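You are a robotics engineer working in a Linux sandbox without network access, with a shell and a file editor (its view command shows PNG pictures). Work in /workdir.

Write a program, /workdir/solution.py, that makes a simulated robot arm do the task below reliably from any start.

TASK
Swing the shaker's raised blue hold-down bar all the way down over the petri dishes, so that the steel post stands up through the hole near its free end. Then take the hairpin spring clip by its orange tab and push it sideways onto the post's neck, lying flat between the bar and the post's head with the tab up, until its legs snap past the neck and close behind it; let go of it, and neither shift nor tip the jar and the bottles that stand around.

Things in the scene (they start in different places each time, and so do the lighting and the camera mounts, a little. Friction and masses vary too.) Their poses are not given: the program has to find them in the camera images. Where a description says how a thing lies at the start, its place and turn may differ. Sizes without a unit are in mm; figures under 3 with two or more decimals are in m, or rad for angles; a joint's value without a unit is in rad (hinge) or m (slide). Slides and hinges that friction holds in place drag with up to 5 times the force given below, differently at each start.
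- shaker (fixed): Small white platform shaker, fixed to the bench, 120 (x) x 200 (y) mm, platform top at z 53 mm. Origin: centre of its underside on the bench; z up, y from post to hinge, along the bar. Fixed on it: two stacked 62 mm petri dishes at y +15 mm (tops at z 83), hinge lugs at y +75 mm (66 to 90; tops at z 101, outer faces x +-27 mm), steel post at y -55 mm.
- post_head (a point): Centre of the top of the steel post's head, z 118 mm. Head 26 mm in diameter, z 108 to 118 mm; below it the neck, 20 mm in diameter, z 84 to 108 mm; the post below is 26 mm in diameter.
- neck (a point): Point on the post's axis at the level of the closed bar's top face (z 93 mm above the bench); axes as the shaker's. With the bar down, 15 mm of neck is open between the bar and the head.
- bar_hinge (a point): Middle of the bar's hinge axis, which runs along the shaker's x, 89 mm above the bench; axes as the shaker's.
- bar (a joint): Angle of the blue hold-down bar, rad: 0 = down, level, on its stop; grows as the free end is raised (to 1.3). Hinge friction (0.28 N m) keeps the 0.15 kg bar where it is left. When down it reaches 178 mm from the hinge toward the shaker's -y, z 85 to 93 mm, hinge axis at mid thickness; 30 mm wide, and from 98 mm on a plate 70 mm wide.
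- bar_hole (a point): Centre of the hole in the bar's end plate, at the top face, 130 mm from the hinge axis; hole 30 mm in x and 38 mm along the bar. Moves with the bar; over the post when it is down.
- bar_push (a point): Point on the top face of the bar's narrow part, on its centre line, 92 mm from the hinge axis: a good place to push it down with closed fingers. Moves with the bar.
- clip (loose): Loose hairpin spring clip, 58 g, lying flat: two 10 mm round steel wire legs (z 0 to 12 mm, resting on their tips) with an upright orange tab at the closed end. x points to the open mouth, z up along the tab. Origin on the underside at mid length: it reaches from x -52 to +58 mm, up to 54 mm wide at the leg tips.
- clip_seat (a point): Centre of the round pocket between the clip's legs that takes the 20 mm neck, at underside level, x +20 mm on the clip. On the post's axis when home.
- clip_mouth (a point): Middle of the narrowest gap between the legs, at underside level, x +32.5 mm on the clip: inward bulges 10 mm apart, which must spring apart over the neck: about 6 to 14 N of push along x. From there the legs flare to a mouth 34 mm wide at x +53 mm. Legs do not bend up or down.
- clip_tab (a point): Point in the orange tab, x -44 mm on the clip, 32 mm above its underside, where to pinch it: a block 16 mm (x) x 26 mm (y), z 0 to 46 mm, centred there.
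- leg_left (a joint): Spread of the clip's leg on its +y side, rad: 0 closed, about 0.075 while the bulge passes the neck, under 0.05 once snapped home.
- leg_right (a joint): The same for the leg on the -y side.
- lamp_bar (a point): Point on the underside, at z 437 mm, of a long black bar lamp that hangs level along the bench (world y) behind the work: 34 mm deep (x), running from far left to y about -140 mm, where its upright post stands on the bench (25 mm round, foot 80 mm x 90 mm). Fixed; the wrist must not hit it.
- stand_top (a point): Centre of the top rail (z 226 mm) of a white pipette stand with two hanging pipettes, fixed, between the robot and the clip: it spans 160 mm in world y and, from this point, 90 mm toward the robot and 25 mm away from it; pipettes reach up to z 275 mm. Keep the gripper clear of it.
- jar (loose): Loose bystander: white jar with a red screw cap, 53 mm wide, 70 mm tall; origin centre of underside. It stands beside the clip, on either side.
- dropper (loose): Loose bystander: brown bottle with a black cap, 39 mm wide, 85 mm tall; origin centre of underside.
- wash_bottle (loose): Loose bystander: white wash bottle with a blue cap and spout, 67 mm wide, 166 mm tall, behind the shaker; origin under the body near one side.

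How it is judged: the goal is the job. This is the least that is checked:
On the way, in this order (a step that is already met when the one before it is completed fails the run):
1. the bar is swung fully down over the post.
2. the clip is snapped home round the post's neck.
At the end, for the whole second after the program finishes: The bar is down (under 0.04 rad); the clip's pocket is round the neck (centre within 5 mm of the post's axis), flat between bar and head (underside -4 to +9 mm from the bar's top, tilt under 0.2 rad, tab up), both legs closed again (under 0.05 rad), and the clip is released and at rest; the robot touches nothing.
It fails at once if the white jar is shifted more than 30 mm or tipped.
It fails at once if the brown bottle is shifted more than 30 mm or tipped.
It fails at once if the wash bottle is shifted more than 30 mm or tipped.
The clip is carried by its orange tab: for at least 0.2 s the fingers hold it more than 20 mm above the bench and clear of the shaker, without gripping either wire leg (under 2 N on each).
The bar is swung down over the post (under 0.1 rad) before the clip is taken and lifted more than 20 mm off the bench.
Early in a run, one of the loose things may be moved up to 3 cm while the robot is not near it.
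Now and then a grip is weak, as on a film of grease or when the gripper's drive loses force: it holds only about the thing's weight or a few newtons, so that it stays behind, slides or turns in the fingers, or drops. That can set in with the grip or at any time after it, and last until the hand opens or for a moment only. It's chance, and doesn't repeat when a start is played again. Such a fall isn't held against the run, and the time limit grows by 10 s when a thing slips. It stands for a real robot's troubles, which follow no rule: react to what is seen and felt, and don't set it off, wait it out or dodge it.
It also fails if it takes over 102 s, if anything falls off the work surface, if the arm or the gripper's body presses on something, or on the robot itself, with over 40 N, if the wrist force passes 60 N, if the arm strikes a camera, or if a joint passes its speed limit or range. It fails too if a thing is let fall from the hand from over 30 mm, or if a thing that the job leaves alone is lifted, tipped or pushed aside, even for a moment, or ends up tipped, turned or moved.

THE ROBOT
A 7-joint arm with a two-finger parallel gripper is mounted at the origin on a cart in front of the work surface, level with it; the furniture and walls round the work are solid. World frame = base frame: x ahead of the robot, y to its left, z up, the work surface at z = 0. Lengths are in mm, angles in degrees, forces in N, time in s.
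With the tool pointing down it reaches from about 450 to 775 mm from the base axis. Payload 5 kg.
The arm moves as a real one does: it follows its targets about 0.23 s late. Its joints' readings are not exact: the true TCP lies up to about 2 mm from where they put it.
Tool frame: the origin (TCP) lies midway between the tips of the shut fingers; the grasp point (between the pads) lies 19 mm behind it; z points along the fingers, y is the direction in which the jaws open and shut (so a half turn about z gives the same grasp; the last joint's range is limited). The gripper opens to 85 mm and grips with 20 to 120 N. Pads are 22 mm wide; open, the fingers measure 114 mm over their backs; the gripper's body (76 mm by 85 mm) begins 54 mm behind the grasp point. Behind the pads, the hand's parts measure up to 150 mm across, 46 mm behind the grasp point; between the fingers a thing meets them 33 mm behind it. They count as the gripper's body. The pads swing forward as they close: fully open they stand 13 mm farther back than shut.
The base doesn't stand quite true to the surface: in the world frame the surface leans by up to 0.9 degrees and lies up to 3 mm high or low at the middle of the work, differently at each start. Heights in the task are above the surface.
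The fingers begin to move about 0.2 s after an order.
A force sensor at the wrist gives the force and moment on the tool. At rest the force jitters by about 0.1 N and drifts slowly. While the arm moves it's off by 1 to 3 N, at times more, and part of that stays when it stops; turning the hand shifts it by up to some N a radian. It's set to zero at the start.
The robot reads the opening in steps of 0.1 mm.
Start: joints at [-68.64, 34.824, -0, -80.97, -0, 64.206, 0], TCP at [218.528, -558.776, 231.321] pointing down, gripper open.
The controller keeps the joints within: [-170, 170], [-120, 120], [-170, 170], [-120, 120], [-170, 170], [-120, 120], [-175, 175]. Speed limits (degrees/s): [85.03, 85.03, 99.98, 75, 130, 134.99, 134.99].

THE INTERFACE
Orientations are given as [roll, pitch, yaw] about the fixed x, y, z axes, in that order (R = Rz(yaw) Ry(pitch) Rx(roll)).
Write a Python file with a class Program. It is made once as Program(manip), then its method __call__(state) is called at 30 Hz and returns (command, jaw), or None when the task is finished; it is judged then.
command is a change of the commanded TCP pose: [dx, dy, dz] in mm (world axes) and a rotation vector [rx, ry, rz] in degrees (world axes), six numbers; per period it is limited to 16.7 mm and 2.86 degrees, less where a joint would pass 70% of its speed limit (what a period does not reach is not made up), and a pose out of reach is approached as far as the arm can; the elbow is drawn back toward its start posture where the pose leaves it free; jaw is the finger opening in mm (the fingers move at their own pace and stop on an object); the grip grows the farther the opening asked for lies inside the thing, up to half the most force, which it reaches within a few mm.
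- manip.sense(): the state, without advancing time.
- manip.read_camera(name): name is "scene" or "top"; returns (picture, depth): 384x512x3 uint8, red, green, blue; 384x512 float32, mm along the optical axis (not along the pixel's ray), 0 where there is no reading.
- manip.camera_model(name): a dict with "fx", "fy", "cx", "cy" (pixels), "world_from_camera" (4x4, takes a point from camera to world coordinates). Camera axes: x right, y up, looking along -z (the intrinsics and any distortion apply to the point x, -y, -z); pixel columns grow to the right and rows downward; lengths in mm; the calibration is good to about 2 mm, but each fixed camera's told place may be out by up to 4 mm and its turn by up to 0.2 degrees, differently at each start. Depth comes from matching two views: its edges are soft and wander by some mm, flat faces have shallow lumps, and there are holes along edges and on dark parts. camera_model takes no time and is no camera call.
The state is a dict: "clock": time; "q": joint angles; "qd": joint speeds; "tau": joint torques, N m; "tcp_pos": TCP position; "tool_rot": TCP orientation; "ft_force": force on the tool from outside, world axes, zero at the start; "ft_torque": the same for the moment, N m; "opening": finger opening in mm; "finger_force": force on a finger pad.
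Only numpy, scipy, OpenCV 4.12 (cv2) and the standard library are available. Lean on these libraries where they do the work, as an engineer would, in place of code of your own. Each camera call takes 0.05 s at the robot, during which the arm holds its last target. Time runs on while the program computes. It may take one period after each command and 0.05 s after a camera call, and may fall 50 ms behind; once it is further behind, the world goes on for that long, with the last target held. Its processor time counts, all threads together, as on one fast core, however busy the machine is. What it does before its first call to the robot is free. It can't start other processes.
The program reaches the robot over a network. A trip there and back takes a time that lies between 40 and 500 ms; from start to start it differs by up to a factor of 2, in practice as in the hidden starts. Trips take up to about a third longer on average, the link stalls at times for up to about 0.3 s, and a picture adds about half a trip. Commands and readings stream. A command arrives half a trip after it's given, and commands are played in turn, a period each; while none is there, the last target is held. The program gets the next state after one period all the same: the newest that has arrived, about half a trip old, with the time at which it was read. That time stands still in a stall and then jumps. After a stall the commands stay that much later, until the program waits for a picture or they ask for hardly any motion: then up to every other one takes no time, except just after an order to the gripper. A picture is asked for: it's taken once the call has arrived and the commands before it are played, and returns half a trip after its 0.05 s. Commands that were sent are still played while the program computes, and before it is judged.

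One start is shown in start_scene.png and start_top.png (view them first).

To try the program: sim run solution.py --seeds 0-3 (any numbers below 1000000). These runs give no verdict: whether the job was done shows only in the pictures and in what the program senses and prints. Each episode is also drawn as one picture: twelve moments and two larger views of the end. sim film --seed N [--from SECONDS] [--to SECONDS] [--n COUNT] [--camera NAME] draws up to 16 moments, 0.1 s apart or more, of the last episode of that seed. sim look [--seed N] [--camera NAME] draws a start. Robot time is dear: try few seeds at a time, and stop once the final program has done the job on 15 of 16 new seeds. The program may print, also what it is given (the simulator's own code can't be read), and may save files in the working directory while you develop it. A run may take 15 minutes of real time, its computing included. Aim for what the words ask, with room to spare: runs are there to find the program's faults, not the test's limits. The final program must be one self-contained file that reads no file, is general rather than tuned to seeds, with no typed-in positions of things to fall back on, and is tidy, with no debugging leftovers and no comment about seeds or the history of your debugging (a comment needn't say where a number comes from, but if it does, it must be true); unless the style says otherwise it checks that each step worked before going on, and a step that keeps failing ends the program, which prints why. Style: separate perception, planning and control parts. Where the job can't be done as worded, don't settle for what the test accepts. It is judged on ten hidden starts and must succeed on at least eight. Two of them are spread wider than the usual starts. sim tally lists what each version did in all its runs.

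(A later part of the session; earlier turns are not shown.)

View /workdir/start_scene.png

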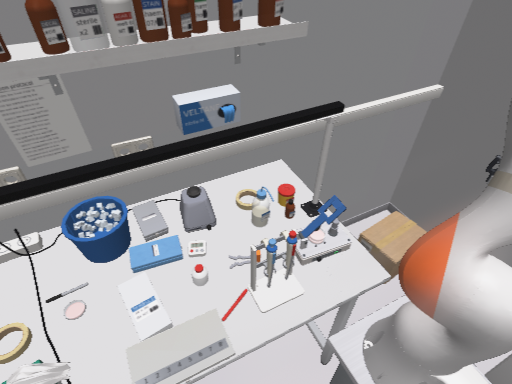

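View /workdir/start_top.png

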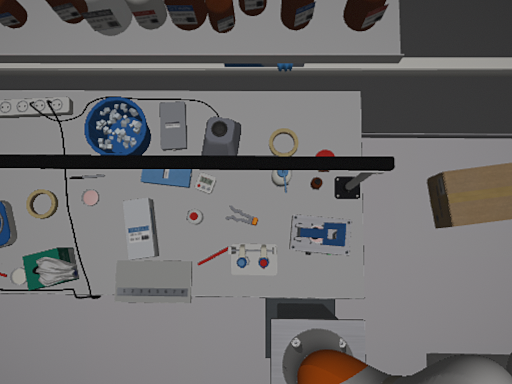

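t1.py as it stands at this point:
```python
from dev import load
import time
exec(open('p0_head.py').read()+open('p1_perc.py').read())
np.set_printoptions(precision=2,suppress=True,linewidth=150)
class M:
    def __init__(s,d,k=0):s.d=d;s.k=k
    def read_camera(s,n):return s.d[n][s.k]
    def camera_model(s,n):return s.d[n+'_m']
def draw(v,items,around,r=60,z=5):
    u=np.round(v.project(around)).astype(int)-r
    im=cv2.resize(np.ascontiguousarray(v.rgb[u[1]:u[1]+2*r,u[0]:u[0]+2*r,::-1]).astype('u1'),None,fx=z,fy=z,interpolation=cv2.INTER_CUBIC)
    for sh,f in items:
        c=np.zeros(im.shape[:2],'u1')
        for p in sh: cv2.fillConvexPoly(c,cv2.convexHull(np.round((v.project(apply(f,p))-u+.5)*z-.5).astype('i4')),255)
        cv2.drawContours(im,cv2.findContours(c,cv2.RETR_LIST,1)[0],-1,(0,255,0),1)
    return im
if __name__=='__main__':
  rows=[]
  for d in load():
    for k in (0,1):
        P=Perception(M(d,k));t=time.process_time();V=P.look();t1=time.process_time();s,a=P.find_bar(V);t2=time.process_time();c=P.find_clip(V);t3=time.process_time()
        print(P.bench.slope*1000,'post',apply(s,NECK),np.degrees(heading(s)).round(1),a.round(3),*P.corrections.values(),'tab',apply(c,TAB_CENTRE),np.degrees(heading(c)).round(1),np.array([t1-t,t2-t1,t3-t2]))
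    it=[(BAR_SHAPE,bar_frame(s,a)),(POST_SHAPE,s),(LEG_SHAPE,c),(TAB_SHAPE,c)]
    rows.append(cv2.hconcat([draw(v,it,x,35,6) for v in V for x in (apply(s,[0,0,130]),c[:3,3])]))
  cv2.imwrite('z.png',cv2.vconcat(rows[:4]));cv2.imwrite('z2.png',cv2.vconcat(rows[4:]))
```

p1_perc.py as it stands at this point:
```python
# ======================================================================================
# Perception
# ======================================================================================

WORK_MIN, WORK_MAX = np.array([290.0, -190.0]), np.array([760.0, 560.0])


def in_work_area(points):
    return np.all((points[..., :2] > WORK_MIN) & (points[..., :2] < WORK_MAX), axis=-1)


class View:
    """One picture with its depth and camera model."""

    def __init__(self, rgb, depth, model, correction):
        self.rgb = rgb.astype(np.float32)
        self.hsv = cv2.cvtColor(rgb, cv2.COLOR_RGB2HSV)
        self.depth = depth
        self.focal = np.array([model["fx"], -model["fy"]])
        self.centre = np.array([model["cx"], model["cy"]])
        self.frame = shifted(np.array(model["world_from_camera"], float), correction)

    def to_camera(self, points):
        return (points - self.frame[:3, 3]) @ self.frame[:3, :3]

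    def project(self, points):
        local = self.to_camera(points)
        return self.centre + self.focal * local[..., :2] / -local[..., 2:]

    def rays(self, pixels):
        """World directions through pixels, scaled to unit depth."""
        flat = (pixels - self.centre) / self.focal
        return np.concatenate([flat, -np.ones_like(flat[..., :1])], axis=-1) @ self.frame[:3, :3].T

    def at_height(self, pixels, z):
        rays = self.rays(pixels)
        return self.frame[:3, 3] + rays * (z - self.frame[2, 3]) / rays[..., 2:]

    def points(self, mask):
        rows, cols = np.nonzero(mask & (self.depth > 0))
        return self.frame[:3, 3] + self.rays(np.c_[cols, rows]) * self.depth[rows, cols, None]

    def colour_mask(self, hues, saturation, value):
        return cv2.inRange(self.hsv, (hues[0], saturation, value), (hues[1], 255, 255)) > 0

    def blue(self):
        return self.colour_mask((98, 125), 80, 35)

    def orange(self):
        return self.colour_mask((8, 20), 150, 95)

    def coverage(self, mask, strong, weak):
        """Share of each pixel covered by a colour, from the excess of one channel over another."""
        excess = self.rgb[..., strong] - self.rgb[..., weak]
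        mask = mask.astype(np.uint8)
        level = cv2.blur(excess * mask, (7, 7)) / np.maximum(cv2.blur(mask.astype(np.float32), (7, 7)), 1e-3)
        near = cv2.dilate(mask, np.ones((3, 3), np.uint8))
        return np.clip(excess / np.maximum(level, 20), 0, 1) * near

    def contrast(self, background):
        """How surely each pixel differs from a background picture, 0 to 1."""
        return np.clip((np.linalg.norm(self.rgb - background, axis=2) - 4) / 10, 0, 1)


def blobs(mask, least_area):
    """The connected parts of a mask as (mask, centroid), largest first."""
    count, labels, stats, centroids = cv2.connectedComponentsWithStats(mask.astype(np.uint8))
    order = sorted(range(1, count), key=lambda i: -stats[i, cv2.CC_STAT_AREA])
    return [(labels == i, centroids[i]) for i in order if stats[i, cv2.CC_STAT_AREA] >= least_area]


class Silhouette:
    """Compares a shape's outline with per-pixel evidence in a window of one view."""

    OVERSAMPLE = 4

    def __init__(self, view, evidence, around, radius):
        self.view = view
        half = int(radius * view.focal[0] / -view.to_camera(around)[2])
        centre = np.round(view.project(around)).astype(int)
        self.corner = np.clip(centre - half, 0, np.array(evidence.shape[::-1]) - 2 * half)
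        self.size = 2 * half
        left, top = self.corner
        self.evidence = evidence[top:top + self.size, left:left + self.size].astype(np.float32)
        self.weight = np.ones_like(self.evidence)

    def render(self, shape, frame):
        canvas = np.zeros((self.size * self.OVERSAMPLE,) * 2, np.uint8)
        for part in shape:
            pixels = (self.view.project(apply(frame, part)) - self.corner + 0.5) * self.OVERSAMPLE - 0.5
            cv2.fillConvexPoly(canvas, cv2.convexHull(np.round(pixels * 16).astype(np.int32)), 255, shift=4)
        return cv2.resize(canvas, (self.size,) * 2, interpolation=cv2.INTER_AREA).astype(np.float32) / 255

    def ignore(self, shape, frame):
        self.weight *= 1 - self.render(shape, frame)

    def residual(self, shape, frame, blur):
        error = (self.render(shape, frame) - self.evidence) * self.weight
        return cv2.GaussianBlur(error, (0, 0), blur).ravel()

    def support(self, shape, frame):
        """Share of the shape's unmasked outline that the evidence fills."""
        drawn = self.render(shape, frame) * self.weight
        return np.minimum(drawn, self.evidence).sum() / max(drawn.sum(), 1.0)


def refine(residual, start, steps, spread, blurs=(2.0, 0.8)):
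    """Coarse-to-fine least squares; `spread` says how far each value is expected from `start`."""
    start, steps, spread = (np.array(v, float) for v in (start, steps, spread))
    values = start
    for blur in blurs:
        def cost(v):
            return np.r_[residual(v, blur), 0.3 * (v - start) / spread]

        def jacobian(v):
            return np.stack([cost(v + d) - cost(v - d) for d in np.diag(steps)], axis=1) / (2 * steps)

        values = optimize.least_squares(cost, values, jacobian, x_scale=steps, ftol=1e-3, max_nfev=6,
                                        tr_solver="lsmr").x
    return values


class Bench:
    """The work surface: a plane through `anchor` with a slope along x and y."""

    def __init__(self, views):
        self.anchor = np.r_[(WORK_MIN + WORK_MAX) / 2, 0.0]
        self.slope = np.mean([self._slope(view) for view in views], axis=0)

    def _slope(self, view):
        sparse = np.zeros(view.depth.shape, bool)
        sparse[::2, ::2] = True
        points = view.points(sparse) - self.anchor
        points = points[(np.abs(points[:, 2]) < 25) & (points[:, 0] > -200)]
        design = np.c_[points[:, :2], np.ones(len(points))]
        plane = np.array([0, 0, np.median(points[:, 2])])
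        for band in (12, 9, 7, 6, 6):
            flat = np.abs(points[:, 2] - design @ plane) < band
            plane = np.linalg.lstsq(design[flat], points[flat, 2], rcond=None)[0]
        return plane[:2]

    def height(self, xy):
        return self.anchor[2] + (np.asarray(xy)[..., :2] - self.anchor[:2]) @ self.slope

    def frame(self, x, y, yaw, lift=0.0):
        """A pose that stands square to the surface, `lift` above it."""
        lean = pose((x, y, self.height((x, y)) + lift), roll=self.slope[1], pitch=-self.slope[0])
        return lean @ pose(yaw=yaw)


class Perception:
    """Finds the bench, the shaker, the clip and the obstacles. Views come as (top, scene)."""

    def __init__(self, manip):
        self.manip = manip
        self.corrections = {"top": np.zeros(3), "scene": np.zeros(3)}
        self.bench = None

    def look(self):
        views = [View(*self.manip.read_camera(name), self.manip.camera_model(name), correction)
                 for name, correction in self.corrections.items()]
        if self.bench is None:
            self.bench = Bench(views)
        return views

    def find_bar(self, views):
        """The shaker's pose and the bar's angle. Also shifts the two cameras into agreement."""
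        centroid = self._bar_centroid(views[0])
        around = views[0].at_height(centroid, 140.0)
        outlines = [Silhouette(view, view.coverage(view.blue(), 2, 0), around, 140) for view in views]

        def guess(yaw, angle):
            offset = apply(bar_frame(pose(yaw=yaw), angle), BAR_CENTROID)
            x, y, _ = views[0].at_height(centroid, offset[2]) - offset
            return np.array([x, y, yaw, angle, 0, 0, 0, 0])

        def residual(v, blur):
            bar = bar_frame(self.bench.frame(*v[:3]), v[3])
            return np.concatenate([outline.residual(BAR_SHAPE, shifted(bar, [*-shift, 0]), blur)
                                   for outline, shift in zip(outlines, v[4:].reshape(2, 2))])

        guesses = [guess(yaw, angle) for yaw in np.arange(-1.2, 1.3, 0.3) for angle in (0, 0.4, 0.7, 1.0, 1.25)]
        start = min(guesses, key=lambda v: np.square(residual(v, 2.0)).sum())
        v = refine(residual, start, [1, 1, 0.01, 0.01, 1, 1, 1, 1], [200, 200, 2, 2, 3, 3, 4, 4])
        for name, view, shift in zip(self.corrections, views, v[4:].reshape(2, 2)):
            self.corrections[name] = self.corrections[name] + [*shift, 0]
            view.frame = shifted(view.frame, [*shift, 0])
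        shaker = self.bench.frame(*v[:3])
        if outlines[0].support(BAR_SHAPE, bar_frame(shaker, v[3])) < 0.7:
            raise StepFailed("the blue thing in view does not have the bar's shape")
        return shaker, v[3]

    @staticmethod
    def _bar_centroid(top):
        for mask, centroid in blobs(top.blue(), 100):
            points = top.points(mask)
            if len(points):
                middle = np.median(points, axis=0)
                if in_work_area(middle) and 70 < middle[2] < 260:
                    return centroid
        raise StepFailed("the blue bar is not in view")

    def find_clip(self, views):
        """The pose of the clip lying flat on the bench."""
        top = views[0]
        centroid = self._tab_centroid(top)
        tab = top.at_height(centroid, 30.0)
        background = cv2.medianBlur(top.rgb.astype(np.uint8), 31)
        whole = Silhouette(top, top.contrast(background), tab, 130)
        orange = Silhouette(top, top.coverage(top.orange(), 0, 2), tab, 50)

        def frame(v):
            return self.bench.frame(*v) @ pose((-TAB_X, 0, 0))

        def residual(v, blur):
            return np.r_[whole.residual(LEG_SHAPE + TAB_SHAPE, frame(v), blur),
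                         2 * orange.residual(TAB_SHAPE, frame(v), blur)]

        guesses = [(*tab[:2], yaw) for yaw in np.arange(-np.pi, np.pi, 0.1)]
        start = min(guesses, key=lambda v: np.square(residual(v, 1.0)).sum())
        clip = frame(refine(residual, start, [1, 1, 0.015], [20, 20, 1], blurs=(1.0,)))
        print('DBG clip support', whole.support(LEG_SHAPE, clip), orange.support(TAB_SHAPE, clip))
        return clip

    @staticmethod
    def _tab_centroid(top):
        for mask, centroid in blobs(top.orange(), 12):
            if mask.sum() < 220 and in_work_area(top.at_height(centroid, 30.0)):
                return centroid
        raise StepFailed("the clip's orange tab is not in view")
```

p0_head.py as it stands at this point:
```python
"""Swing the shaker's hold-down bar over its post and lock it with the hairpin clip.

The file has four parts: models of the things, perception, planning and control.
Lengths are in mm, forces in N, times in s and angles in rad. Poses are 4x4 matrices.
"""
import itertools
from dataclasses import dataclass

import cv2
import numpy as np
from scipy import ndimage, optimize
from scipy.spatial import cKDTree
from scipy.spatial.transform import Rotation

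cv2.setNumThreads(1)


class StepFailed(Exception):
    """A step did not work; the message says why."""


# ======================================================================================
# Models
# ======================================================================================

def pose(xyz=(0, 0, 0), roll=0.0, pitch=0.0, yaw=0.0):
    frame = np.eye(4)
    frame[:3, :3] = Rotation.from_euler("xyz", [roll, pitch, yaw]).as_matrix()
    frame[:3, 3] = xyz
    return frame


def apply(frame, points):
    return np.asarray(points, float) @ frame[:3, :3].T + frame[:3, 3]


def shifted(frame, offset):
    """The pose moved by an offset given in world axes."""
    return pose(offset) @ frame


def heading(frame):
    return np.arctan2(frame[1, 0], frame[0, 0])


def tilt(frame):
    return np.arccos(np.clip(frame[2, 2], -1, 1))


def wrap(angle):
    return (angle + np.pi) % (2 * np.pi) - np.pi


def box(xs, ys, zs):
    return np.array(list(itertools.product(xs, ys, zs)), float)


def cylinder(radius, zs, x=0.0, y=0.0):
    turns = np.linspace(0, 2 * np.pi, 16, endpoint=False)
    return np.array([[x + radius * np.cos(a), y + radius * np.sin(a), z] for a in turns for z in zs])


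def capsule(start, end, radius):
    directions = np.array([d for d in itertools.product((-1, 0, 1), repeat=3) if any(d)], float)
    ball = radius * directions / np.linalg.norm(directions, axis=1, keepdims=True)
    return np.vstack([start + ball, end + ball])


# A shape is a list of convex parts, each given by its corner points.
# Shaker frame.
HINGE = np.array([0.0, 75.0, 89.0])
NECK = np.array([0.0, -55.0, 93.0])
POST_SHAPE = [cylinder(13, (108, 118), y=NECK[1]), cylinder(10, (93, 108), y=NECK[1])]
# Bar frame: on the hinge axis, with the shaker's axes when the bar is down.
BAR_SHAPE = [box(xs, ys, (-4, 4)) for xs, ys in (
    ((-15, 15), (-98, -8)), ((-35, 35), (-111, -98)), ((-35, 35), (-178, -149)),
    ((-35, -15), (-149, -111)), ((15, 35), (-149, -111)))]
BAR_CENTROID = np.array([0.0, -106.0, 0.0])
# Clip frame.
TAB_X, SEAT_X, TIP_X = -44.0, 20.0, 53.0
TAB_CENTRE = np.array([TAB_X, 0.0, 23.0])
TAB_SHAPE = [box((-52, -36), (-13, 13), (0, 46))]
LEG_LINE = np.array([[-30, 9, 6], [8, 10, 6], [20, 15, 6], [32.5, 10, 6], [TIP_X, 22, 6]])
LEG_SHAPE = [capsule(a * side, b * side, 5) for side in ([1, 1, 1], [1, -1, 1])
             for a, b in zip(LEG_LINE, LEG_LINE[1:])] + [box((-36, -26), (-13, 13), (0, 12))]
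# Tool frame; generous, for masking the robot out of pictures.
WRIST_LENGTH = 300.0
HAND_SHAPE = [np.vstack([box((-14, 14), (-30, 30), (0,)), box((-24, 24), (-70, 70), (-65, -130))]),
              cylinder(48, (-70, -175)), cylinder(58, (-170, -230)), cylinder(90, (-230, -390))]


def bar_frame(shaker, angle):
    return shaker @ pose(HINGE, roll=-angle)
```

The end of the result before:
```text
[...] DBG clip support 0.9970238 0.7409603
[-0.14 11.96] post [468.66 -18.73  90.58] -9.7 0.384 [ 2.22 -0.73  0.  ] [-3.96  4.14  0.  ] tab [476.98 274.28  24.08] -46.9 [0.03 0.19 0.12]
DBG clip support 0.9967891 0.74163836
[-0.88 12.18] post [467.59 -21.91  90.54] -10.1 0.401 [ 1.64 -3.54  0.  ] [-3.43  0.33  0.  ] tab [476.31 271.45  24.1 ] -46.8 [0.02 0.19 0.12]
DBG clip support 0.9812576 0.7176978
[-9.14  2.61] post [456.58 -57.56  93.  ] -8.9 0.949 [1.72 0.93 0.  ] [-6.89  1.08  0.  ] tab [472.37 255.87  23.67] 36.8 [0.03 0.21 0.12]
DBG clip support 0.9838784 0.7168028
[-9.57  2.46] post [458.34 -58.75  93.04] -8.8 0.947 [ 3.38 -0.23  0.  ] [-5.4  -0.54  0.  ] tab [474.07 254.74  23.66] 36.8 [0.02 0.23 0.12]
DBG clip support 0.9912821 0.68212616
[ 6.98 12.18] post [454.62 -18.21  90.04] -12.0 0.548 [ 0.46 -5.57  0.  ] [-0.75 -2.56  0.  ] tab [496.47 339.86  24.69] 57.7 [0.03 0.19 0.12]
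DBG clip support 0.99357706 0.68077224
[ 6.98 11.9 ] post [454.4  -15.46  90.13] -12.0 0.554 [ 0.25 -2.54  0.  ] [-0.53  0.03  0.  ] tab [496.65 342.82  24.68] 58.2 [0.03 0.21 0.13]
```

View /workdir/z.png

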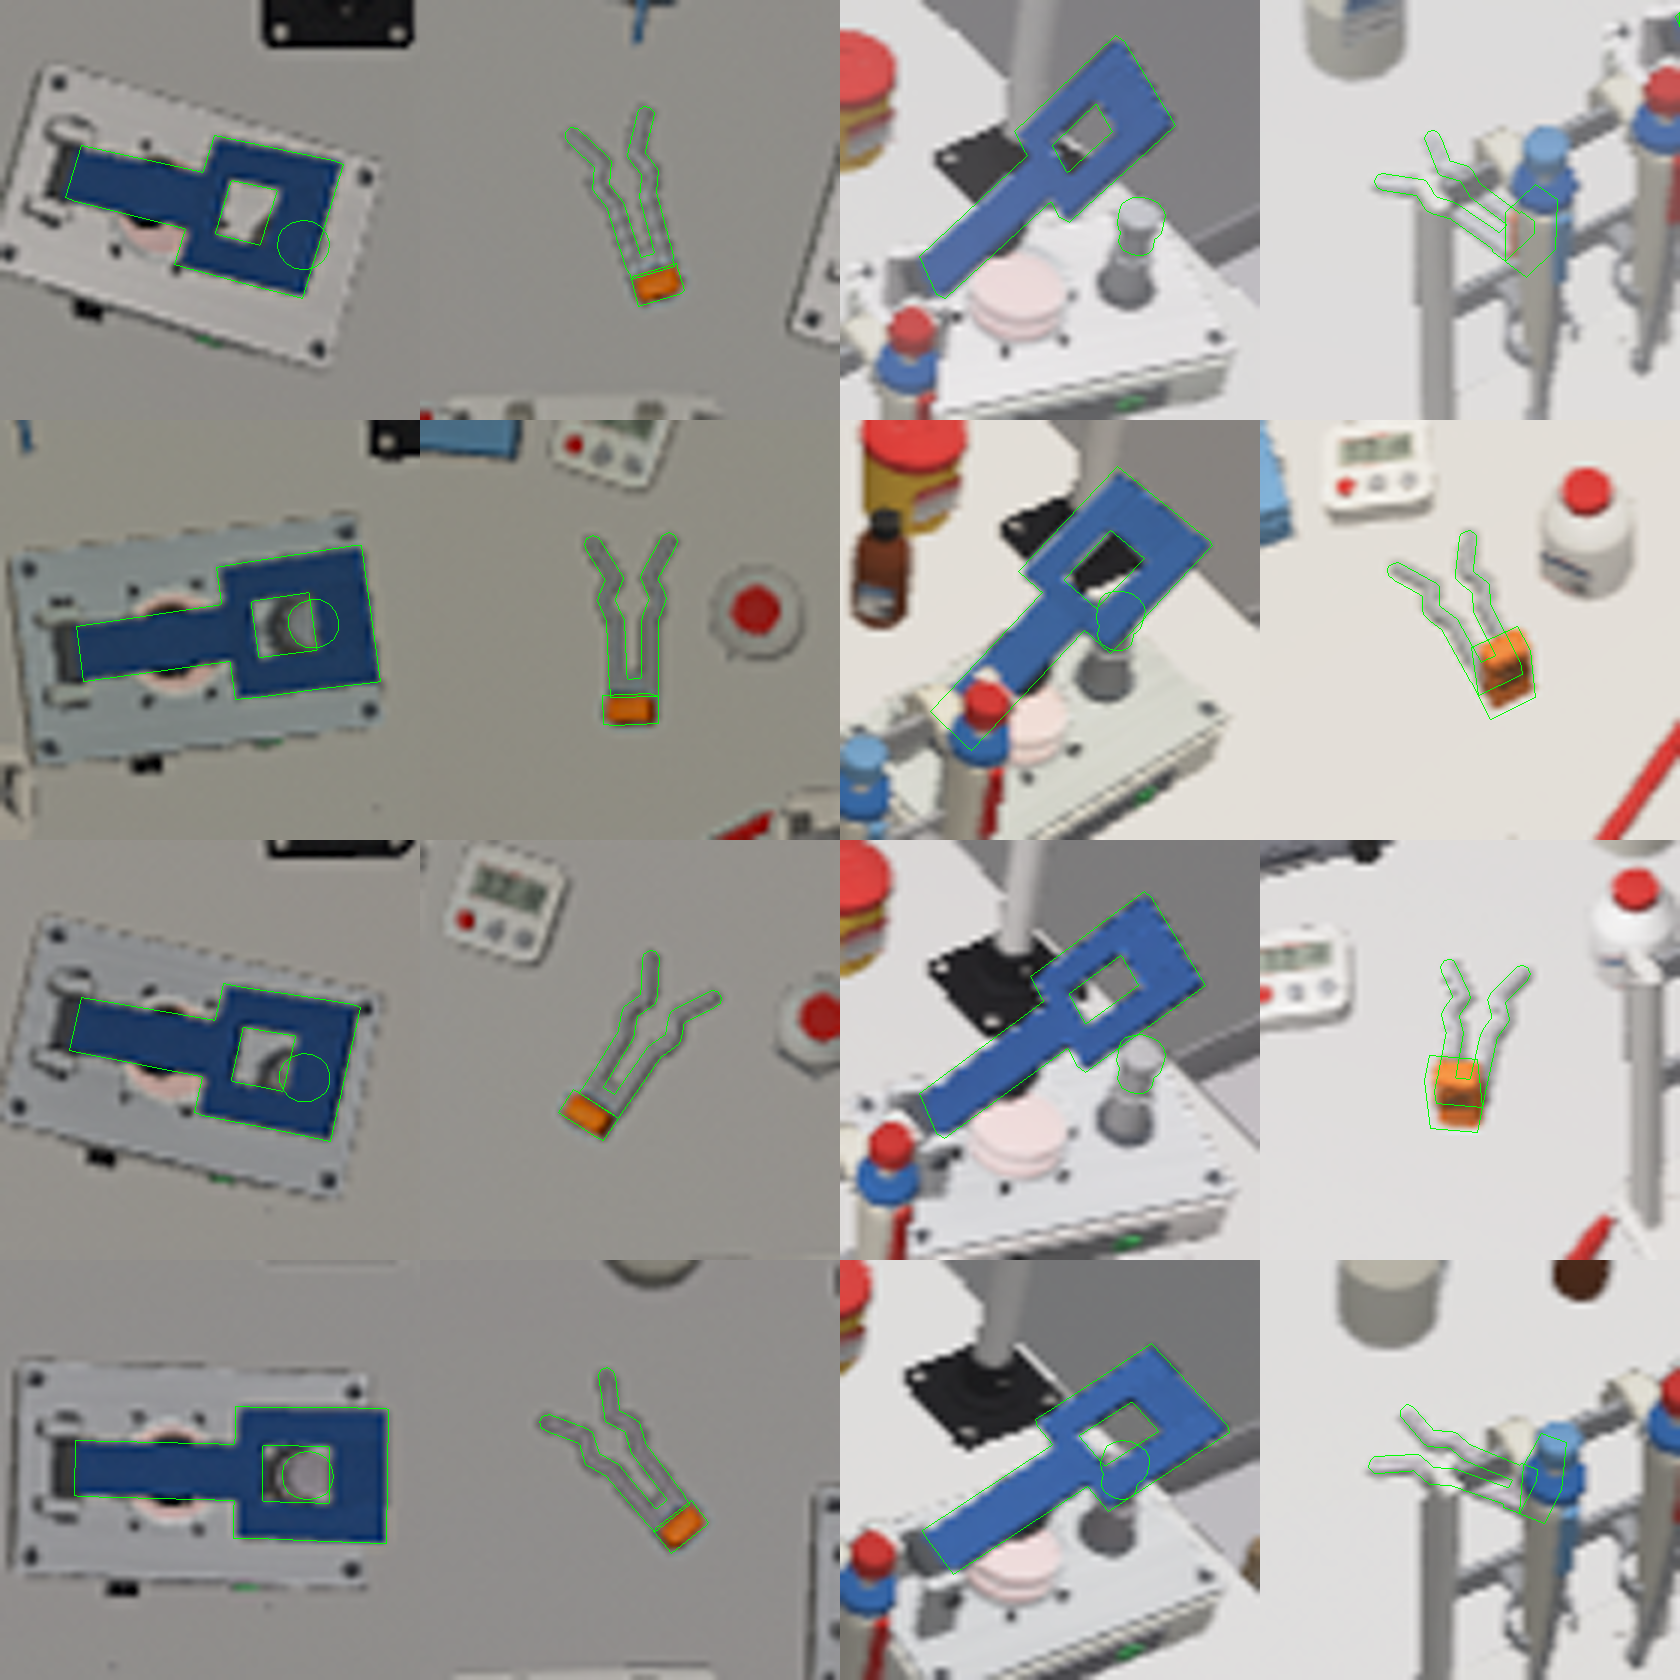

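```bash
cd /workdir; python3 - <<'E'
s=open('p1_perc.py').read()
s=s.replace("return np.array([x, y, yaw, angle, 0, 0, 0, 0])","""return np.array([x, y, yaw, angle, 0, 0])

        def shifts(v):
            return np.outer((-0.4, 0.6), [*v[4:], 0])""")
s=s.replace("""shifted(bar, [*-shift, 0]), blur)
                                   for outline, shift in zip(outlines, v[4:].reshape(2, 2))])""","""shifted(bar, -shift), blur)
                                   for outline, shift in zip(outlines, shifts(v))])""")
s=s.replace("[1, 1, 0.01, 0.01, 1, 1, 1, 1], [200, 200, 2, 2, 3, 3, 4, 4])","[1, 1, 0.01, 0.01, 1, 1], [200, 200, 2, 2, 6, 6])")
s=s.replace("views, v[4:].reshape(2, 2)):","views, shifts(v)):").replace("+ [*shift, 0]\n","+ shift\n").replace("view.frame, [*shift, 0])","view.frame, shift)")
s=s.replace(""",
                                        tr_solver="lsmr").x""",").x")
s=s.rstrip()+'''

    def find_obstacles(self, views):
        """Points on everything that stands on the bench or hangs over it."""
        top, scene = views
        clouds = []
        for view in views:
            kernel = np.ones((3, 3), np.uint8)
            step = cv2.dilate(view.depth, kernel) - cv2.erode(np.where(view.depth > 0, view.depth, 1e4), kernel)
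            points = view.points(step < 30)
            points = points[in_work_area(points) & (points[:, 2] < 520)]
            points = points[points[:, 2] - self.bench.height(points) > 25]
            clouds.append(points)
        # Depth smears behind edges: drop scene points that the top camera sees straight through.
        nearest = cv2.erode(top.depth, np.ones((3, 3), np.uint8))
        cols, rows = np.clip(np.round(top.project(clouds[1])).astype(int), 0, np.array(nearest.shape[::-1]) - 1).T
        clouds[1] = clouds[1][nearest[rows, cols] < 25 - top.to_camera(clouds[1])[:, 2]]
        # The lamp is seen from above only: add its underside.
        lamp = np.vstack([cloud[cloud[:, 2] > LAMP_UNDERSIDE] for cloud in clouds])
        clouds.append(np.c_[lamp[:, :2], np.full(len(lamp), LAMP_UNDERSIDE)])
        # The wash bottle's spout is too thin for depth: take thin blue lines at all its heights.
        blue = top.blue().astype(np.uint8)
        thick = cv2.dilate(cv2.morphologyEx(blue, cv2.MORPH_OPEN, np.ones((4, 4), np.uint8)), np.ones((7, 7), np.uint8))
        for mask, _ in blobs(blue > thick, 8):
            clouds += [top.at_height(np.argwhere(mask)[:, ::-1], z) for z in SPOUT_HEIGHTS]
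        points = np.vstack(clouds)
        return points[np.unique(np.round(points / 4), axis=0, return_index=True)[1]]


'''
open('p1_perc.py','w').write(s)
s=open('p0_head.py').read()
s=s.replace("# Tool frame;","# Other things.\nLAMP_UNDERSIDE = 437.0\nSPOUT_HEIGHTS = (115.0, 130.0, 145.0, 160.0)\n# Tool frame;")
open('p0_head.py','w').write(s)
E
cat > p2_plan.py <<'E'
# ======================================================================================
# Planning
# ======================================================================================

FINGERS_DOWN = pose(roll=np.pi)
MIN_RADIUS = 430.0          # of the wrist from the base axis
MAX_WRIST_TURN = np.radians(169)
PAD_HALF_WIDTH = 11.0
PUSH_RADIUS = 96.0          # where the fingertips meet the bar, from the hinge
GRASP_HEIGHT = 21.0         # of the fingertips above the clip's underside, clear of its legs
JAW_SLACK = 28.0            # opening beyond the tab's thickness
CARRY_HEIGHT = 136.0        # of the clip's underside, to pass over the post
START_GAP = 54.0            # from the clip's pocket to the post where the push begins
GOOD_CLEARANCE = 14.0
CLIP_SPHERES = np.array([[TIP_X, 22, 6, 6], [TIP_X, -22, 6, 6], [32, 0, 6, 12], [15, 12, 6, 8], [15, -12, 6, 8],
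                         [-10, 0, 8, 12], [TAB_X, 0, 10, 14]], float)


def hand_spheres(opening):
    """The hand and wrist as spheres (x, y, z, radius) in the tool frame."""
    finger = [(opening / 2 + 5, -12, 12), (opening / 2 + 10, -38, 17), (opening / 4 + 36, -65, 21), (48, -98, 21)]
    axial = [(-105, 46), (-145, 46), (-195, 54), (-245, 60), (-WRIST_LENGTH, 78)]
    return np.array([(0, side * y, z, r) for y, z, r in finger for side in (1, -1)]
                    + [(0, 0, z, r) for z, r in axial], float)


def wrist_centre(tool):
    return apply(tool, (0, 0, -WRIST_LENGTH))


def wrist_turn(tool):
    """The hand's heading relative to the arm's plane, which the last joint has to supply."""
    x, y, _ = wrist_centre(tool)
    return wrap(heading(tool) - np.arctan2(y, x))


def to_coordinates(tool):
    """Position, lean about x and y, and a heading that stays within the last joint's range."""
    x, y, _ = wrist_centre(tool)
    lean_x, lean_y, yaw = Rotation.from_matrix((tool @ FINGERS_DOWN)[:3, :3]).as_euler("XYZ")
    azimuth = np.arctan2(y, x)
    return np.array([*tool[:3, 3], lean_x, lean_y, azimuth + wrap(yaw - azimuth)])


def from_coordinates(coordinates):
    frames = np.tile(np.eye(4), (len(coordinates), 1, 1))
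    frames[:, :3, :3] = Rotation.from_euler("XYZ", coordinates[:, 3:]).as_matrix()
    frames[:, :3, 3] = coordinates[:, :3]
    return frames @ FINGERS_DOWN


def interpolate(waypoints, stride, turn, smoothing=1):
    """Poses along waypoints, at most `stride` and `turn` apart, averaged over `smoothing` steps."""
    knots = np.array([to_coordinates(tool) for tool in waypoints])
    legs = np.diff(knots, axis=0)
    spans = np.maximum(np.linalg.norm(legs[:, :3], axis=1) / stride, np.linalg.norm(legs[:, 3:], axis=1) / turn)
    times = np.r_[0, np.cumsum(spans + 1e-6)]
    ticks = np.arange(-(smoothing // 2), times[-1] + smoothing // 2 + 1)
    samples = np.stack([np.interp(ticks, times, column) for column in knots.T], axis=1)
    return from_coordinates(ndimage.uniform_filter1d(samples, smoothing, axis=0, mode="nearest"))


def within_reach(tool):
    """The pose, leaned outward about the fingertips if the wrist would be too near the base."""
    wrist = wrist_centre(tool)[:2]
    radius = np.linalg.norm(wrist)
    lean = Rotation.from_rotvec(np.array([-wrist[1], wrist[0], 0]) / radius * max(MIN_RADIUS - radius, 0) / WRIST_LENGTH)
    leaned = tool.copy()
    leaned[:3, :3] = lean.as_matrix() @ tool[:3, :3]
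    return leaned


def bar_push_pose(shaker, angle, gap=0.0):
    """Shut fingers with their front edge `gap` off the bar's top, the hand leaning clear of a steep bar."""
    contact = apply(bar_frame(np.eye(4), angle), (0, -PUSH_RADIUS, 4 + gap))
    lean = max(angle - 0.8, 0.0)
    return within_reach(shaker @ pose(contact, roll=-lean) @ pose((0, PAD_HALF_WIDTH, 0), yaw=-np.pi / 2) @ FINGERS_DOWN)


def lookout_pose(shaker):
    """Beyond the bar's free end, where the arm hides nothing from the cameras."""
    x, y, z = apply(shaker, NECK)
    return within_reach(pose((x, y - 170, z + 75)) @ FINGERS_DOWN)


@dataclass
class Grasp:
    """A way to pinch the tab: the tool's turn on the clip and the tab's thickness between the pads."""
    turn: float
    thickness: float

    @property
    def tool_on_clip(self):
        return pose((TAB_X, 0, GRASP_HEIGHT), yaw=self.turn) @ FINGERS_DOWN

    @property
    def opening(self):
        return self.thickness + JAW_SLACK


# Pinching the tab's broad faces comes first: the pads then bear the push and the clip's overhang directly.
GRASPS = [Grasp(-np.pi / 2, 16), Grasp(np.pi / 2, 16), Grasp(0, 26), Grasp(np.pi, 26)]


@dataclass
class Transfer:
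    """How to take the clip to the post."""
    grasp: Grasp
    home: np.ndarray        # the clip's pose when snapped on
    path: list              # tool poses, from just above the clip's place to above the start of the push
    clearance: float


class Planner:
    """Chooses grasp, push direction and carrying path by their clearance from the obstacles."""

    def __init__(self, bench, obstacles, shaker, clip):
        self.bench, self.shaker, self.clip = bench, shaker, clip
        local = apply(np.linalg.inv(clip), obstacles)
        own = (np.hypot(local[:, 0] - TAB_X, local[:, 1]) < 30) & (local[:, 2] < 65)
        self.obstacles = cKDTree(obstacles[~own])

    def plan(self):
        best = None
        for grasp in GRASPS:
            transfer = self._plan_with(grasp)
            if transfer and (best is None or transfer.clearance > best.clearance + 3):
                best = transfer
            if best and best.clearance > GOOD_CLEARANCE / 2:
                break
        if best is None or best.clearance < -8:
            raise StepFailed("there is no clear way to take the clip to the post")
        return best

    def clearance(self, tools, spheres):
        """The least gap between the spheres and the obstacles; -inf if the arm can't take a pose."""
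        tools = np.asarray(tools)
        if any(abs(wrist_turn(tool)) > MAX_WRIST_TURN or np.linalg.norm(wrist_centre(tool)[:2]) < MIN_RADIUS - 5
               for tool in (tools[0], tools[-1])):
            return -np.inf
        centres = np.einsum("nij,kj->nki", tools[:, :3, :3], spheres[:, :3]) + tools[:, None, :3, 3]
        reach = spheres[:, 3] + GOOD_CLEARANCE
        return min(np.minimum(self.obstacles.query(centres[:, k], distance_upper_bound=reach[k])[0], reach[k]).min()
                   - spheres[k, 3] for k in range(len(spheres)))

    def _plan_with(self, grasp):
        hand = hand_spheres(grasp.opening)
        pick = self.clip @ grasp.tool_on_clip
        at_pick = self.clearance([shifted(pick, (0, 0, z)) for z in (0, 20, 40)], hand)
        home, at_post = self._choose_home(grasp, hand)
        if min(at_pick, at_post) == -np.inf:
            return None
        clip = np.c_[apply(np.linalg.inv(grasp.tool_on_clip), CLIP_SPHERES[:, :3]), CLIP_SPHERES[:, 3]]
        path, on_way = self._choose_path(grasp, home, np.vstack([hand, clip]))
        return Transfer(grasp, home, path, min(at_pick, at_post, on_way))

    def _choose_home(self, grasp, hand):
        """Push from the bar's free end, as nearly along the bar as reach and clearance allow."""
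        options = []
        for slant in np.radians(np.arange(-35, 36, 5)):
            home = self.shaker @ pose(NECK, yaw=np.pi / 2 + slant) @ pose((-SEAT_X, 0, 0))
            tools = [home @ pose(offset) @ grasp.tool_on_clip
                     for offset in ((-START_GAP, 0, 45), (-START_GAP, 0, 0), (0, 0, 0))]
            gap = self.clearance(tools, hand[hand[:, 2] < -50])
            options.append((gap - 5 * abs(slant), home, gap))
        return max(options, key=lambda option: option[0])[1:]

    def _choose_path(self, grasp, home, spheres):
        """Lift, move into a lane along the bench, turn the clip somewhere in it, pass over the post."""
        def tool_at(x, y, yaw, height):
            return self.bench.frame(x, y, yaw, height) @ pose((-TAB_X, 0, 0)) @ grasp.tool_on_clip

        x0, y0, _ = apply(self.clip, TAB_CENTRE)
        x1, y1, _ = apply(home, TAB_CENTRE - (START_GAP, 0, 0))
        post_x, post_y, _ = apply(self.shaker, NECK)
        yaw0, yaw1 = heading(self.clip), heading(home)
        best = (-np.inf, None, -np.inf)
        for turn_y, lane, lift in itertools.product((y0, y0 + 60, y0 - 70, post_y + 60), (20, 0, 40), (90, 45)):
            x = max(post_x, MIN_RADIUS + 20) + lane
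            path = [tool_at(x0, y0, yaw0, 40), tool_at((x0 + x) / 2 if lift < 50 else x0, y0, yaw0, 65),
                    tool_at(x, y0 if lift > 50 else (y0 + turn_y) / 2, yaw0, 100),
                    tool_at(x, turn_y, yaw0, CARRY_HEIGHT), tool_at(x, turn_y, yaw1, CARRY_HEIGHT),
                    tool_at(x, min(turn_y, post_y + 60), yaw1, CARRY_HEIGHT), tool_at(x1, y1, yaw1, CARRY_HEIGHT)]
            gap = self.clearance(interpolate(path, 15, 0.15), spheres)
            score = gap - 0.01 * abs(turn_y - y0)
            if score > best[0]:
                best = (score, path, gap)
            if gap > 0.7 * GOOD_CLEARANCE:
                break
        return best[1:]


E
cat > t2.py <<'E'
exec(open('t1.py').read().split("if __name__")[0]);exec(open('p2_plan.py').read())
rows=[]
for d in load():
    P=Perception(M(d,0));V=P.look();s,a=P.find_bar(V);c=P.find_clip(V);t=time.process_time();O=P.find_obstacles(V);t1=time.process_time()
    L=apply(np.linalg.inv(s),O);O=O[~((abs(L[:,0])<70)&(abs(L[:,1])<130)&(L[:,2]>100))]
    pl=Planner(P.bench,O,s,c);T=pl.plan();t2=time.process_time()
    print(len(O),np.degrees([heading(c),T.grasp.turn,heading(T.home),heading(s)]),T.clearance,[p[:3,3].round().tolist() for p in T.path],t1-t,t2-t1)
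    print([ (x.clearance.round(1) if x else None) for x in map(pl._plan_with,GRASPS)])
    im=np.zeros((470,750,3),'u1');O=O[np.argsort(O[:,2])];O=O[O[:,2]<445]
    col=cv2.applyColorMap(np.clip(O[:,2]*.8,0,255).astype('u1')[:,None],cv2.COLORMAP_TURBO)[:,0]
    for p,k in zip(O,col): cv2.circle(im,(int(560-p[1]),int(760-p[0])),2,k.tolist(),-1)
    for f in interpolate(T.path,15,.15):
        q=apply(f@np.linalg.inv(T.grasp.tool_on_clip),[[-44,0,0],[58,0,0]]);cv2.line(im,*[(int(560-p[1]),int(760-p[0])) for p in q],(255,255,255))
    rows.append(im)
cv2.imwrite('z.png',cv2.vconcat([cv2.hconcat(rows[i:i+2]) for i in range(0,8,2)]))
E
OMP_NUM_THREADS=1 python3 t2.py | grep -v DBG
```

View /workdir/z.png

```text
12687 [ 16.71 -90.    72.29 -17.71] 14.0 [[466.0, 176.0, 61.0], [466.0, 176.0, 86.0], [471.0, 176.0, 121.0], [471.0, 176.0, 157.0], [471.0, 176.0, 157.0], [471.0, -3.0, 155.0], [415.0, -175.0, 154.0]] 0.1901431600000001 0.040724870999999885
[np.float64(14.0), np.float64(14.0), np.float64(14.0), None]
11926 [  0.74 -90.    95.7    5.7 ] 14.0 [[451.0, 389.0, 62.0], [451.0, 389.0, 87.0], [486.0, 389.0, 122.0], [486.0, 389.0, 158.0], [486.0, 389.0, 158.0], [486.0, 55.0, 157.0], [478.0, -123.0, 157.0]] 0.1808080809999999 0.04399032199999997
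[np.float64(14.0), np.float64(14.0), np.float64(14.0), np.float64(14.0)]
10749 [-35.13 -90.    74.01 -15.98] 14.0 [[489.0, 351.0, 63.0], [489.0, 351.0, 88.0], [470.0, 351.0, 123.0], [470.0, 351.0, 159.0], [470.0, 351.0, 159.0], [470.0, 3.0, 155.0], [400.0, -170.0, 152.0]] 0.1494354539999998 0.03058015100000011
[np.float64(14.0), np.float64(14.0), np.float64(14.0), np.float64(14.0)]
12885 [ 38.19 -90.    87.53  -2.47] 9.09736279044715 [[485.0, 158.0, 60.0], [485.0, 158.0, 85.0], [470.0, 158.0, 120.0], [470.0, 158.0, 156.0], [470.0, 158.0, 156.0], [470.0, -8.0, 156.0], [432.0, -186.0, 155.0]] 0.1479788200000005 0.036151678999999604
[np.float64(9.1), np.float64(9.1), np.float64(5.1), np.float64(5.1)]
11970 [ 69.78 -90.    74.15 -15.85] 12.940047691111332 [[508.0, 242.0, 61.0], [508.0, 242.0, 86.0], [487.0, 242.0, 121.0], [487.0, 242.0, 157.0], [487.0, 242.0, 157.0], [487.0, 19.0, 158.0], [435.0, -154.0, 159.0]] 0.1784414889999999 0.0390769630000003
[np.float64(12.9), np.float64(12.9), np.float64(12.9), np.float64(12.9)]
11745 [-46.89 -90.    80.31  -9.69] 12.134619469590291 [[477.0, 273.0, 62.0], [477.0, 273.0, 87.0], [489.0, 273.0, 122.0], [489.0, 273.0, 158.0], [489.0, 273.0, 158.0], [489.0, 40.0, 155.0], [449.0, -137.0, 153.0]] 0.1401608689999998 0.032173973999999994
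[np.float64(12.1), np.float64(14.0), np.float64(12.1), np.float64(10.8)]
13798 [ 37.37 -90.    81.23  -8.77] 9.5736087682725 [[475.0, 255.0, 62.0], [475.0, 255.0, 87.0], [479.0, 255.0, 122.0], [479.0, 255.0, 158.0], [479.0, 255.0, 158.0], [479.0, 1.0, 157.0], [441.0, -176.0, 157.0]] 0.15812935399999972 0.04259790500000005
[np.float64(9.6), np.float64(9.6), np.float64(4.4), None]
12471 [ 57.63 -90.    78.3  -11.7 ] 14.0 [[496.0, 345.0, 63.0], [496.0, 345.0, 88.0], [474.0, 345.0, 123.0], [474.0, 345.0, 159.0], [474.0, 345.0, 159.0], [474.0, 46.0, 155.0], [430.0, -130.0, 153.0]] 0.1657593239999997 0.03311655899999977
[np.float64(14.0), np.float64(14.0), np.float64(11.1), np.float64(11.1)]
```

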